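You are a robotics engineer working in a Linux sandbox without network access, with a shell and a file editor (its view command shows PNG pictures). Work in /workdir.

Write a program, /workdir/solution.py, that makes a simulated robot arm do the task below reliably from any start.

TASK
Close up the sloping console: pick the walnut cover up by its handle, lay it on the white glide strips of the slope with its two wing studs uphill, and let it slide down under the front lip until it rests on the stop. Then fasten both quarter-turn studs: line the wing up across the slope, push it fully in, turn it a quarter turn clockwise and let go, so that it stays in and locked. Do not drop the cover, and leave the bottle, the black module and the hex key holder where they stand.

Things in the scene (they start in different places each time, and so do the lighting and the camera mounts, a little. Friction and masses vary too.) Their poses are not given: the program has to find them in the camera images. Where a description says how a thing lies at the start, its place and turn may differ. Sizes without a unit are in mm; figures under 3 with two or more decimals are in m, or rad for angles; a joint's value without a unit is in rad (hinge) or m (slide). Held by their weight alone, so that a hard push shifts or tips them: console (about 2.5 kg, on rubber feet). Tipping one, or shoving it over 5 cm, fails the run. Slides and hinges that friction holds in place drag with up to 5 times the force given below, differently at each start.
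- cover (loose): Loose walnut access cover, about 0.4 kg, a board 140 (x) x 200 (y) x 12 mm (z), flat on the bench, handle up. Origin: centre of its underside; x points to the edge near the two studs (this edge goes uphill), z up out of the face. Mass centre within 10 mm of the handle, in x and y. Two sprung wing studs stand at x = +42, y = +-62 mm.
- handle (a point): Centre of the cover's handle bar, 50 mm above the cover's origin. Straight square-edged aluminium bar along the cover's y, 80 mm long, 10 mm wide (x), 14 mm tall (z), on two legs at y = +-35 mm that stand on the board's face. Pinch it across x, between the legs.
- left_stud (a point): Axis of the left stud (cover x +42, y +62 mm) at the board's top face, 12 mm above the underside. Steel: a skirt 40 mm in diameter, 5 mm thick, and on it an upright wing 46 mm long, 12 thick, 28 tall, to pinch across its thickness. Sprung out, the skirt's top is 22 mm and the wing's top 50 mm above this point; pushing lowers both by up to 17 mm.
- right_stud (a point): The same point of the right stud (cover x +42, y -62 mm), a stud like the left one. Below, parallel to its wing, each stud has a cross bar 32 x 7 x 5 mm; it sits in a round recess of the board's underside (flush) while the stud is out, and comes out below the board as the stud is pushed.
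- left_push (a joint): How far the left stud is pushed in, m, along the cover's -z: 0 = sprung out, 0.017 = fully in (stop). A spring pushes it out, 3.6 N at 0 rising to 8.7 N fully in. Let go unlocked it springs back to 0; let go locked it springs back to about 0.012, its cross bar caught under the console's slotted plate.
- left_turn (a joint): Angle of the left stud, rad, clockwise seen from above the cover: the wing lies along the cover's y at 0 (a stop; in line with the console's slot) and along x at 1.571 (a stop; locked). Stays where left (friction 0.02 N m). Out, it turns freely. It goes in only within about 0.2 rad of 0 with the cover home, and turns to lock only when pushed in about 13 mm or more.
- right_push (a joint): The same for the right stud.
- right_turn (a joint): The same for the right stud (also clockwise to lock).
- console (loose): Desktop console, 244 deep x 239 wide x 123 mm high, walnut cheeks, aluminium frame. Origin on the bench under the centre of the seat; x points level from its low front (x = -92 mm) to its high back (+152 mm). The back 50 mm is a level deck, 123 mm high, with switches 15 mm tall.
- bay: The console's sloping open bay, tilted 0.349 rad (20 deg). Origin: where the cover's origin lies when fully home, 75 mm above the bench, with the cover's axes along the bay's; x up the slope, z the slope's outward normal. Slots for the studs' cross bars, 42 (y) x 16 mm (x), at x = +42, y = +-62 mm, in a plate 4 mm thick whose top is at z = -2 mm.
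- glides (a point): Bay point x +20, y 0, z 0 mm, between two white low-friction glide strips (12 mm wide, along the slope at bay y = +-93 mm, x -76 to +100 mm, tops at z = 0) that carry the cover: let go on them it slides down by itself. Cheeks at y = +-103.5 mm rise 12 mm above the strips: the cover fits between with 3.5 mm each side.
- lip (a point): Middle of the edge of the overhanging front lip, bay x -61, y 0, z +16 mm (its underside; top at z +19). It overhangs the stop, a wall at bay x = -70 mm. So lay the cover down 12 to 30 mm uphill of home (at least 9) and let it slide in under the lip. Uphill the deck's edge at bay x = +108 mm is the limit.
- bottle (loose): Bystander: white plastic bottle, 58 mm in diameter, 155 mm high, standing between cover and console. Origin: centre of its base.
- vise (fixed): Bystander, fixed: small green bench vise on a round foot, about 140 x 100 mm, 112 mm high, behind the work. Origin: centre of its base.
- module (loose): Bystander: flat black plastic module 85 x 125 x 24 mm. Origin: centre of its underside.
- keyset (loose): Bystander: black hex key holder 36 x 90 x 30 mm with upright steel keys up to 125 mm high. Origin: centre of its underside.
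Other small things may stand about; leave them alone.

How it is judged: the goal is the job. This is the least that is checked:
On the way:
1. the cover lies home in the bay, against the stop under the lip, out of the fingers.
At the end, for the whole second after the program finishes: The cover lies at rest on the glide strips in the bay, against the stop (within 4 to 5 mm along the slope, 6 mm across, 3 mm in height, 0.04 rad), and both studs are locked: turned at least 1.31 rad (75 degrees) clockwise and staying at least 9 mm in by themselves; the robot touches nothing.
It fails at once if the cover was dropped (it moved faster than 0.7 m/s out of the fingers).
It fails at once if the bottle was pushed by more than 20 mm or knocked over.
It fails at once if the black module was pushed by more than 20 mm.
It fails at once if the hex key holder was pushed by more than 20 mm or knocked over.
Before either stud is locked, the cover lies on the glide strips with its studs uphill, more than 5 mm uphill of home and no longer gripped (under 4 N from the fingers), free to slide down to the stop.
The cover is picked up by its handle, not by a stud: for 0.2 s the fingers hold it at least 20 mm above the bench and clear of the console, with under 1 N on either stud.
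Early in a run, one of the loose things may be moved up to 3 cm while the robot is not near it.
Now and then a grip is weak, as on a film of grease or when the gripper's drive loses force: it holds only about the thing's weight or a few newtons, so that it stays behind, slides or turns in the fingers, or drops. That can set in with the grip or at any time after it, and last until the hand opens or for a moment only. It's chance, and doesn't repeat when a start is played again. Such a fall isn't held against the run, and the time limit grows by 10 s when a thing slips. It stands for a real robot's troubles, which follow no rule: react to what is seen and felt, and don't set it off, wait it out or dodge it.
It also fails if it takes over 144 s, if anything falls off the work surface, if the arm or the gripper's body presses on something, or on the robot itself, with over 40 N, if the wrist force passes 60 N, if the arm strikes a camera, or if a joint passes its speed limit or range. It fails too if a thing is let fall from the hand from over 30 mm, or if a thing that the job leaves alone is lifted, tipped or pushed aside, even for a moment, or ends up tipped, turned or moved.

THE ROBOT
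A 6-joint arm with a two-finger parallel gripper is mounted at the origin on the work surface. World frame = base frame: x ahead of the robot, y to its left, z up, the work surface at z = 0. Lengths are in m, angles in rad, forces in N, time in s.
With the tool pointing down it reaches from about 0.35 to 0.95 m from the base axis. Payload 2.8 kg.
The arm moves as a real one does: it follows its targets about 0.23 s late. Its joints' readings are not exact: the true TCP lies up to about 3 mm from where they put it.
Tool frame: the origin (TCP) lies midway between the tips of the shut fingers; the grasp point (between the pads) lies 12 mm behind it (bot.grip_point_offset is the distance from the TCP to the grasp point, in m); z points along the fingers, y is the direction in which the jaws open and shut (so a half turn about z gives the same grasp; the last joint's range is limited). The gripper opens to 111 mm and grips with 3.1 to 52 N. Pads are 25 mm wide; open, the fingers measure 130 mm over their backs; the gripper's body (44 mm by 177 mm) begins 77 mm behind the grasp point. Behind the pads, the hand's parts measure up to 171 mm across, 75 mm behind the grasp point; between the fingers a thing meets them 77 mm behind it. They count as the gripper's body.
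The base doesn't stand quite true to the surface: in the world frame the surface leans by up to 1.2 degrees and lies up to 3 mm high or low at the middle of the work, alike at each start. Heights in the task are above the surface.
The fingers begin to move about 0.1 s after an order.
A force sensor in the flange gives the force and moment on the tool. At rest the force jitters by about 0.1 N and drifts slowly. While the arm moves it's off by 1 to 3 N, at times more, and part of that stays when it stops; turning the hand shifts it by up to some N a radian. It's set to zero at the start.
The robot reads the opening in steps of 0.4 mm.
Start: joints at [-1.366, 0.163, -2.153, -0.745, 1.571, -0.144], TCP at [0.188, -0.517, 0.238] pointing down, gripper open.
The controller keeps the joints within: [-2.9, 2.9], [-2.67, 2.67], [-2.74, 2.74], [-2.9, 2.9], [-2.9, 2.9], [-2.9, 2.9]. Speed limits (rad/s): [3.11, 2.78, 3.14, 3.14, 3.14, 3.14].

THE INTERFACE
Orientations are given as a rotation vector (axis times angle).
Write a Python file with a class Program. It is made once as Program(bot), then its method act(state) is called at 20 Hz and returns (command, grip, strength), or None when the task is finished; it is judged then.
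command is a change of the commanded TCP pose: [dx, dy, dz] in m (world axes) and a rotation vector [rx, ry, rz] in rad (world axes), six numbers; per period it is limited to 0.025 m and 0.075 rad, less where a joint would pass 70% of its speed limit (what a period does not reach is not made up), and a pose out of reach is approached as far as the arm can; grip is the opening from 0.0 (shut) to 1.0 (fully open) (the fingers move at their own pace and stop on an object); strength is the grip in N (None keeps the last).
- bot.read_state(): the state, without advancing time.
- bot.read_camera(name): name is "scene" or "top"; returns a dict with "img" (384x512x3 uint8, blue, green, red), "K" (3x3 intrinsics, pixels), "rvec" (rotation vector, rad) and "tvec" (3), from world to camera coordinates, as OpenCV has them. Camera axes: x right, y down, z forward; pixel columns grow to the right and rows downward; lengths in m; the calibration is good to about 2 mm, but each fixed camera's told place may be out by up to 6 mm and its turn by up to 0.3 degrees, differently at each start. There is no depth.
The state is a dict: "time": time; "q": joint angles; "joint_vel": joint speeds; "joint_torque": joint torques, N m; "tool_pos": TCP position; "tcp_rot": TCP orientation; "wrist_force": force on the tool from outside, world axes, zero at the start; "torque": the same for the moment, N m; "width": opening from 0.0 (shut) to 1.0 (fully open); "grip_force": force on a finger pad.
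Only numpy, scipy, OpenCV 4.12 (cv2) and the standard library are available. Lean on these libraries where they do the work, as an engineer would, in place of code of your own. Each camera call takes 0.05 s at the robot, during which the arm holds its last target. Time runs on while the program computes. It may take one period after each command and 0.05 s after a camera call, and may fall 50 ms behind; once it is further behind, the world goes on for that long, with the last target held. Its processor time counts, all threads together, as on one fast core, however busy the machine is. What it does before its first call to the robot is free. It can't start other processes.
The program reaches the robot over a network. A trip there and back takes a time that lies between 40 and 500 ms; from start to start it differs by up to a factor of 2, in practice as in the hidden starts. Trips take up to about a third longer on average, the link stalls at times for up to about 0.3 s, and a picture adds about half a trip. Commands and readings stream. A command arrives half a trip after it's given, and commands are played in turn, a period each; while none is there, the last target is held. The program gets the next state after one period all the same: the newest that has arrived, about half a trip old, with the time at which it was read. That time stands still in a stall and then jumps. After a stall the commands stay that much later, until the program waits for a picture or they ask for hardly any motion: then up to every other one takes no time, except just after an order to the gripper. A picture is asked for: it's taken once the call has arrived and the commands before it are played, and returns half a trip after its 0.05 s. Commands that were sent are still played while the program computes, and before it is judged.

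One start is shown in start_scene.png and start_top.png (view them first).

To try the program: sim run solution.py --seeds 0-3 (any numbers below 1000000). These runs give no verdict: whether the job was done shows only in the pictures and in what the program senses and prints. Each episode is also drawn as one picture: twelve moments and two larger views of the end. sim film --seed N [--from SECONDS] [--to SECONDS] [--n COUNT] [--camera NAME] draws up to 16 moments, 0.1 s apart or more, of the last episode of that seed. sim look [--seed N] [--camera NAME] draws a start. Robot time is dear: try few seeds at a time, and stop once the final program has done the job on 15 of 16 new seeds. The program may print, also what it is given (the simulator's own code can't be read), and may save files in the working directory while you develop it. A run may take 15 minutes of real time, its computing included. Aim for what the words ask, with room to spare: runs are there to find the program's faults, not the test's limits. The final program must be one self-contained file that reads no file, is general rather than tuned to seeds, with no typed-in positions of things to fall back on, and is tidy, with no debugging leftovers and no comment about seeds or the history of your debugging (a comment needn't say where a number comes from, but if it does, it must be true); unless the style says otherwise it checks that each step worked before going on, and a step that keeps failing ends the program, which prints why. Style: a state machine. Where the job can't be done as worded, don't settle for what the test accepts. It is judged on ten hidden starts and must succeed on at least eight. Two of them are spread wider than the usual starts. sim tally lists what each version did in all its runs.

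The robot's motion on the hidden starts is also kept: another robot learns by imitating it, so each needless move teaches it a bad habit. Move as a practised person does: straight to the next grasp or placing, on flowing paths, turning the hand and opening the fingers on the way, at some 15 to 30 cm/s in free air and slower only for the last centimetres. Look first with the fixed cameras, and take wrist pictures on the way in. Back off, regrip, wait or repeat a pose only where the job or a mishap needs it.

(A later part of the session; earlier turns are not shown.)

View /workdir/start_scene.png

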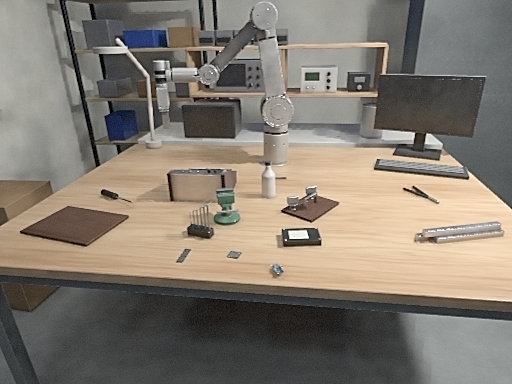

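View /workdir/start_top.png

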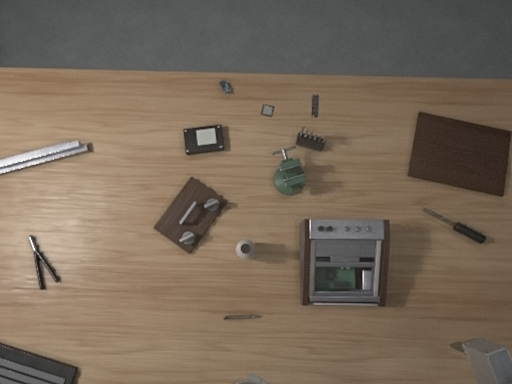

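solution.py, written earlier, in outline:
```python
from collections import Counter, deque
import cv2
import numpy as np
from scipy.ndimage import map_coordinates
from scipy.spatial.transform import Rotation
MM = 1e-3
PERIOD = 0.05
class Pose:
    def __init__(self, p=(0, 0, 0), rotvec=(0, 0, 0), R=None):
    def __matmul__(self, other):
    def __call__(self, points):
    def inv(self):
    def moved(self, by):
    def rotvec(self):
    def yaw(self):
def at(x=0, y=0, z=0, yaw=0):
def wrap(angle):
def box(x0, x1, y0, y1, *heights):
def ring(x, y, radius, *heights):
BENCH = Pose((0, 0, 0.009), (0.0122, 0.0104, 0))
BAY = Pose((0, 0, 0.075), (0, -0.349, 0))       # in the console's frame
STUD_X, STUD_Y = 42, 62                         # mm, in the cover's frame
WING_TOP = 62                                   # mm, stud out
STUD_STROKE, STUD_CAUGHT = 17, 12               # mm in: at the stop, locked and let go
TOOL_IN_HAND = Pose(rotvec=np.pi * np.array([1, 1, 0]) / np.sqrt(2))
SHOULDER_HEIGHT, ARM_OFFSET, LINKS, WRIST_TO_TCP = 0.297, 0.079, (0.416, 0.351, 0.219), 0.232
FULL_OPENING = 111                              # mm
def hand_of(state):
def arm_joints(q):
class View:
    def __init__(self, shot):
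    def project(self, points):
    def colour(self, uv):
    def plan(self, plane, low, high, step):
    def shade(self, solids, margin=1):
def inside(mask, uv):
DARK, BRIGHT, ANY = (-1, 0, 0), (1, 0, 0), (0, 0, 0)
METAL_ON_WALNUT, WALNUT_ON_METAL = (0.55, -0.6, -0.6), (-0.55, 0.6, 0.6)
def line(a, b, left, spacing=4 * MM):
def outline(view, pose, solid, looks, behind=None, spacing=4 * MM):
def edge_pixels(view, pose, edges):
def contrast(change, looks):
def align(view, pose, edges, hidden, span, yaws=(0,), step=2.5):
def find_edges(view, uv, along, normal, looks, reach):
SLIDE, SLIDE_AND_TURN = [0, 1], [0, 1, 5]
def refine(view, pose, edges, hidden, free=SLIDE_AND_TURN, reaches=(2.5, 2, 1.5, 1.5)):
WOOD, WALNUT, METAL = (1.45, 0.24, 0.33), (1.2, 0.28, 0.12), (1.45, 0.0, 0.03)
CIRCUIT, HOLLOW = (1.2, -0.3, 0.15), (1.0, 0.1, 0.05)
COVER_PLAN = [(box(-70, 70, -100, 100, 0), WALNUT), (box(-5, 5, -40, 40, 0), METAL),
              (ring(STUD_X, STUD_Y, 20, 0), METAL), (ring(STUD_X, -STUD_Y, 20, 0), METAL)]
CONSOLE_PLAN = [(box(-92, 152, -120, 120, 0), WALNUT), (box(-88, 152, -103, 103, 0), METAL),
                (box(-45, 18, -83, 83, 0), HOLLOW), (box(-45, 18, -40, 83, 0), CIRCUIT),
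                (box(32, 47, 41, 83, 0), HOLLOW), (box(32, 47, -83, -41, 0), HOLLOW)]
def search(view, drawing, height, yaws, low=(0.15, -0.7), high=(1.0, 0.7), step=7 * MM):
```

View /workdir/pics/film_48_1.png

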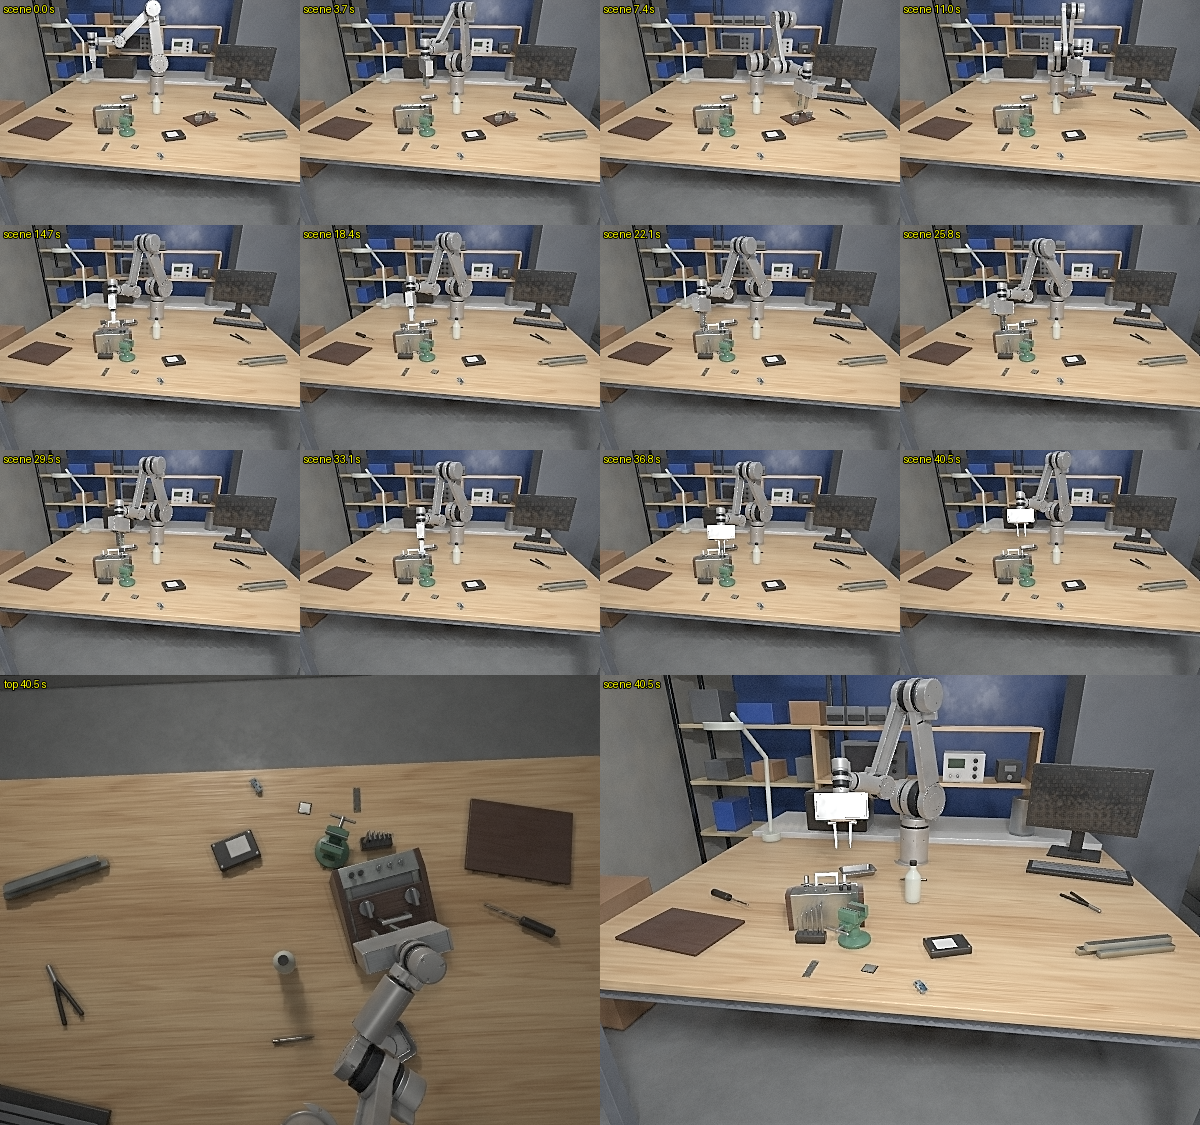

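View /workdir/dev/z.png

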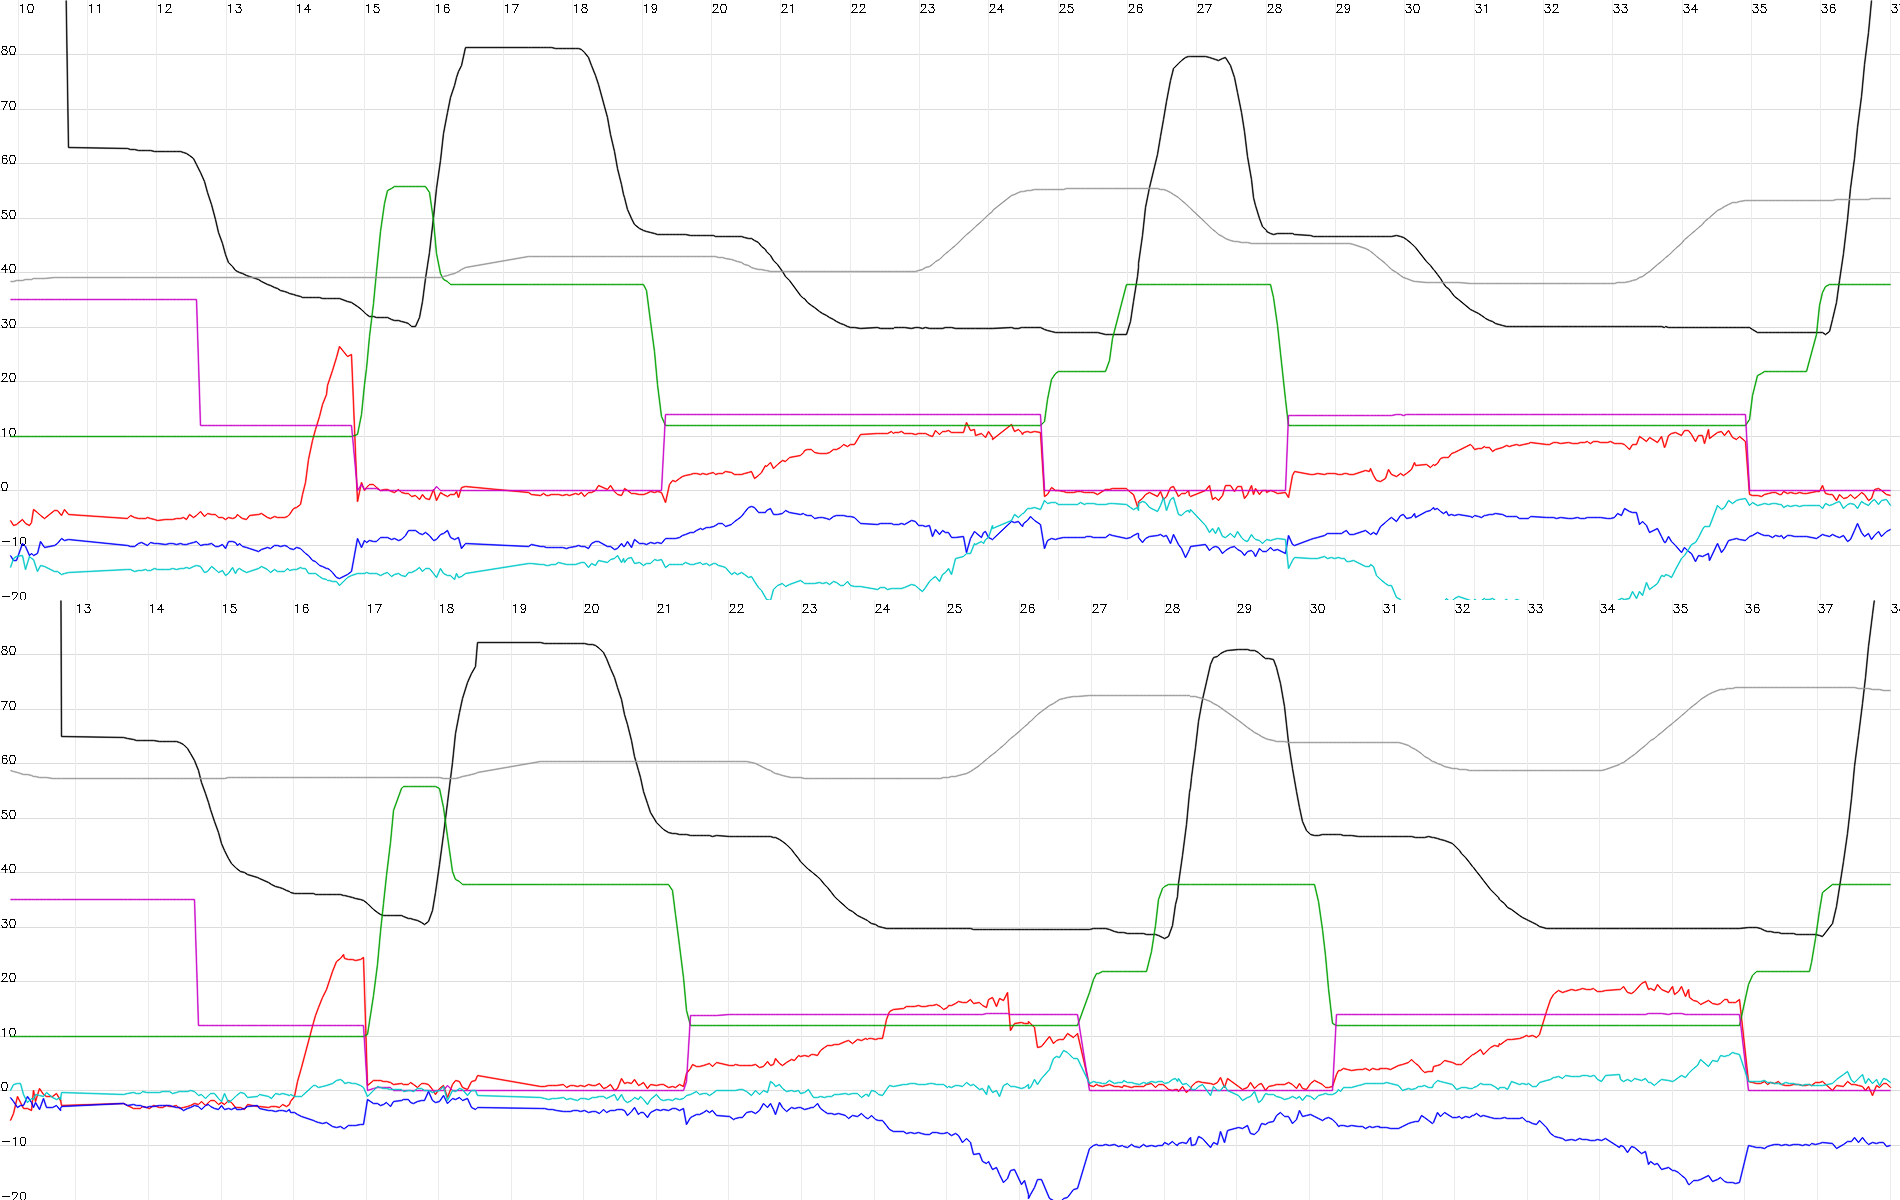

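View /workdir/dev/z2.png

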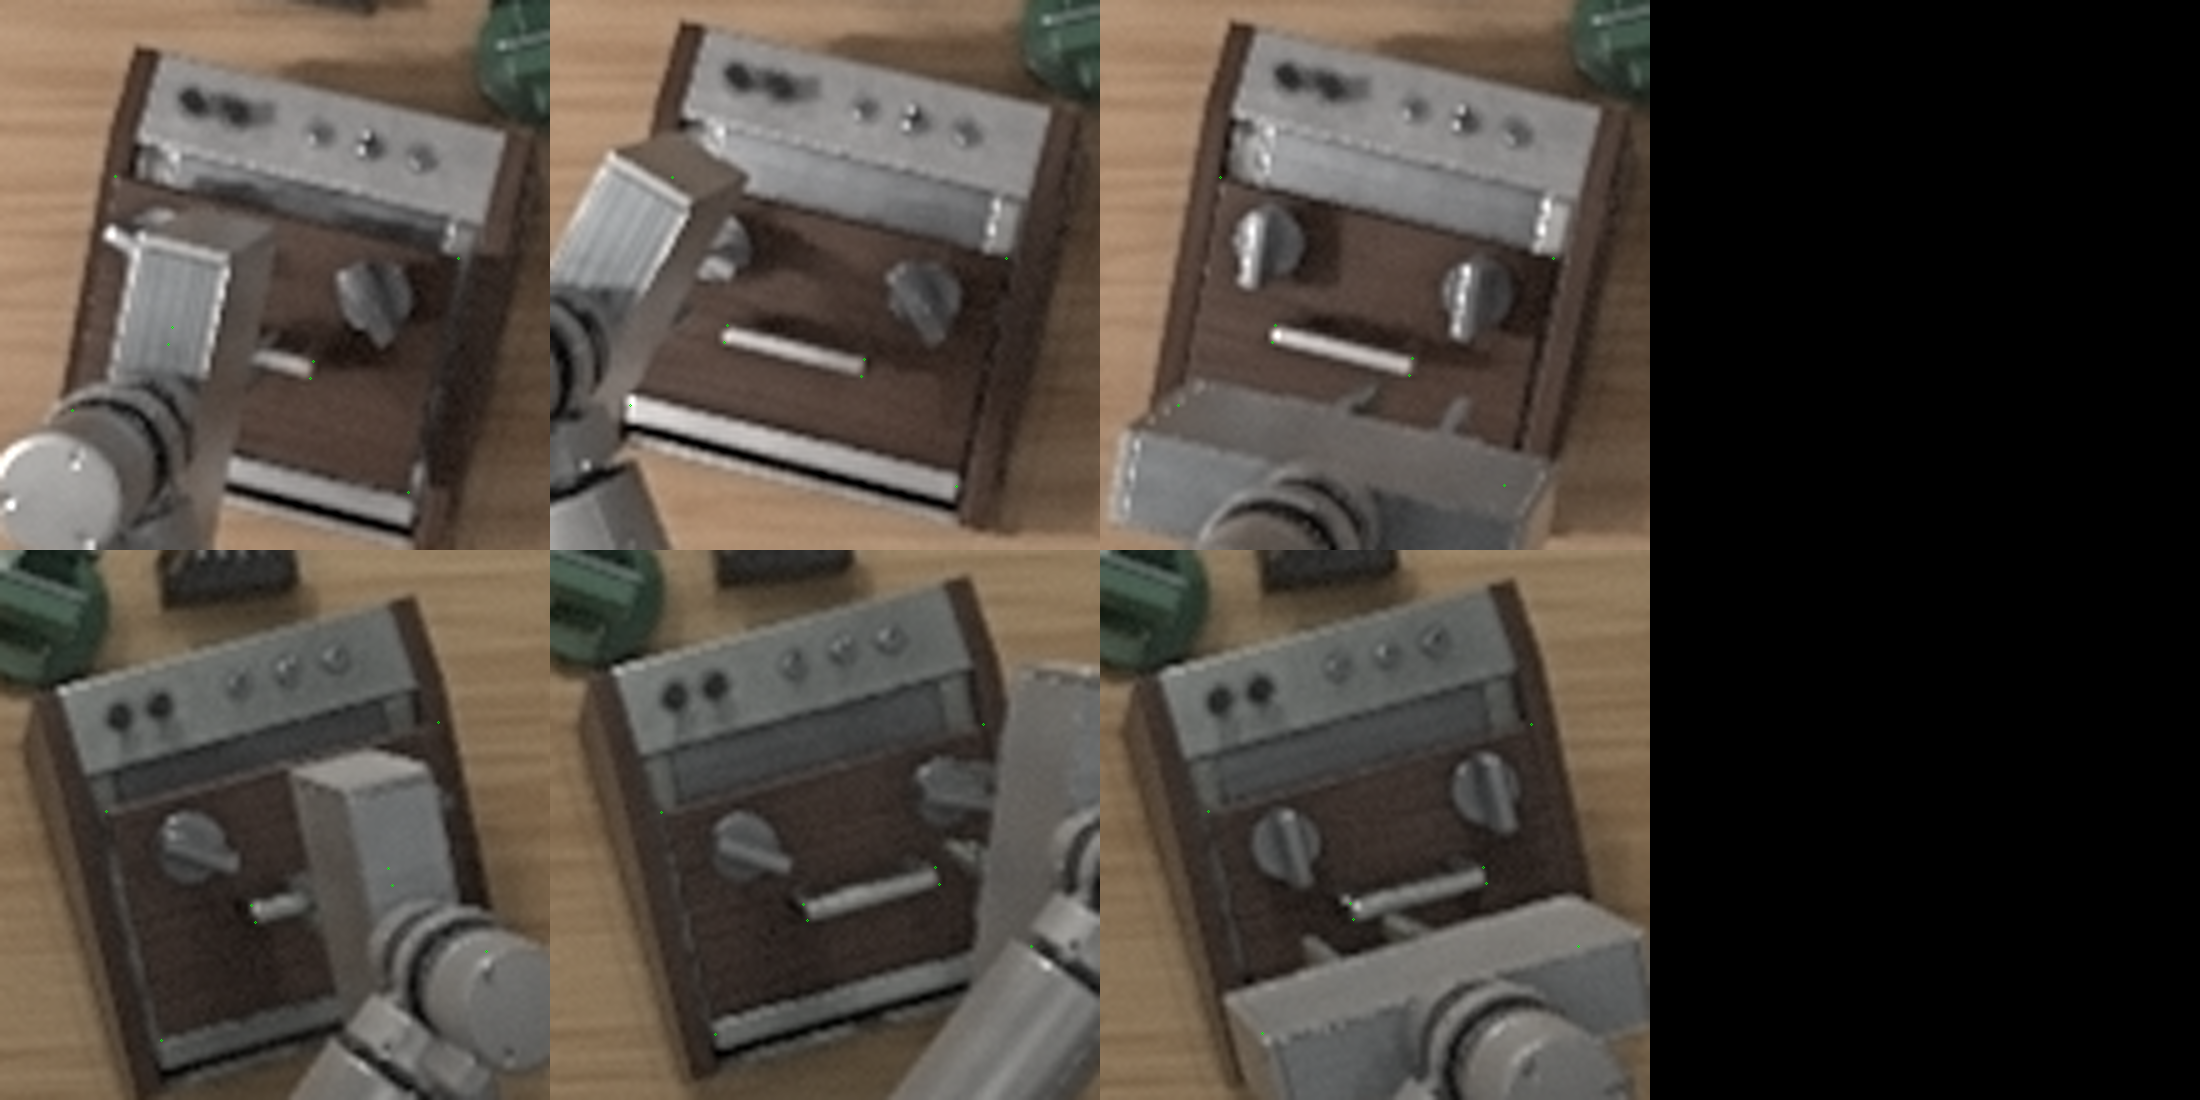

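```bash
cd /workdir; cat > dev/t7.py <<'E'
import pickle,sys,glob
sys.path.insert(0,'.')
from solution import *
np.set_printoptions(suppress=True,precision=1,floatmode='fixed',linewidth=200)
rows=[]
for a in sys.argv[1:]:
    log,shots,fits=pickle.load(open(glob.glob('data/r*%s.pkl'%a)[0],'rb'));o=[]
    for n,ph,s,st in shots[1:]:
        v=View(s);g=hand_of(st);h,q=fit_hand(v,st,g,15)
        L=arm_solids(st,h);eb=outline(v,h,HAND_BODY,ANY,v.shade(L+[h(x) for x in WRIST]),.0025);ec=outline(v,h,WRIST_CAP,ANY,v.shade(L),.003)
        def sh(p):
            e=g.p-p.p;r=p([0,0,.12])-v.camera.inv().p;return (e-r*e[2]/r[2])[:2]*1e3
        i=[k for k,l in enumerate(log) if l[1]['time']>=st['time']][:1]
        print(ph,'%.2f'%q,sh(h),sh(refine(v,h,eb,v.shade([]),SLIDE)[0]),sh(refine(v,h,ec,v.shade([]),SLIDE)[0]),st['time'],st['joint_vel']*100,[(log[k][1]['time'],(log[k][1]['tool_pos']-g.p)*1e3) for j in i for k in(j-1,j+3)])
        c0=v.project(h([0,0,.15])).astype(int)-48
        m=cv2.resize(cv2.getRectSubPix(s['img'],(96,96),tuple(map(float,c0+47.5))),None,fx=5,fy=5,interpolation=cv2.INTER_CUBIC)
        for a in v.project(h(np.vstack([eb,ec])[:,:3])): cv2.circle(m,tuple(((a-c0+.5)*5).astype(int)),0,(0,255,0))
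        o.append(m)
    rows.append(np.hstack(o[:4]))
cv2.imwrite('dev/z.png',np.vstack(rows))
E
python3 dev/t7.py 622728 391577
```

View /workdir/dev/z.png

```text
approach 0.90 [-4.4  0.8] [-4.6  1.0] [-4.3  0.1] 4.8333 [-0.0  0.9 -0.3 -0.5  0.1  0.1] [(3.9833, array([ 2.5, -3.4, 58.0])), (5.2667, array([-0.3,  0.2, -0.8]))]
lay 0.64 [-8.6  0.1] [-9.5  0.5] [-7.0 -1.2] 11.525 [ 0.2  1.2  0.0 -0.5 -0.1  0.1] [(10.725, array([ 1.0, -0.5, 41.6])), (11.7333, array([-0.2, -0.1, -0.7]))]
check_seat 0.85 [-6.1  0.7] [-5.9  0.8] [-6.7  0.1] 17.3083 [ 0.5  0.2  0.5  0.1 -0.1  0.5] [(16.4583, array([-20.5, -34.7,  -6.4])), (17.5833, array([ 0.1,  0.3, -0.0]))]
inspect 0.88 [-7.7  0.2] [-7.7  0.3] [-7.5 -0.2] 37.7833 [ 0.2 -0.9 -0.3  0.1 -0.1  0.1] []
approach 0.83 [ 3.0 -6.1] [ 3.0 -6.1] [ 0.4 -6.9] 6.4833 [ 0.1  0.6 -0.2 -0.5  0.1  0.1] [(5.575, array([ 3.9, -0.5, 59.9])), (6.8417, array([-0.2, -0.1, -0.5]))]
lay 0.89 [ 4.1 -6.3] [ 4.0 -6.6] [ 3.9 -4.8] 13.6083 [-0.1  1.1 -0.2 -0.6  0.2 -0.1] [(12.8083, array([ 1.0,  0.2, 47.5])), (13.8417, array([-0.2,  0.2, -0.9]))]
check_seat 0.81 [ 9.0 -9.0] [ 9.1 -9.1] [ 5.7 -6.5] 19.3583 [-0.2  0.4  0.7  0.2 -0.0  0.5] [(18.5333, array([-22.3,  35.2,  -6.6])), (19.5667, array([ 0.2, -0.2, -0.1]))]
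inspect 0.93 [ 3.2 -7.0] [ 3.1 -7.1] [ 3.4 -6.0] 38.8583 [-0.1 -0.5 -0.1  0.2  0.1 -0.1] []
```

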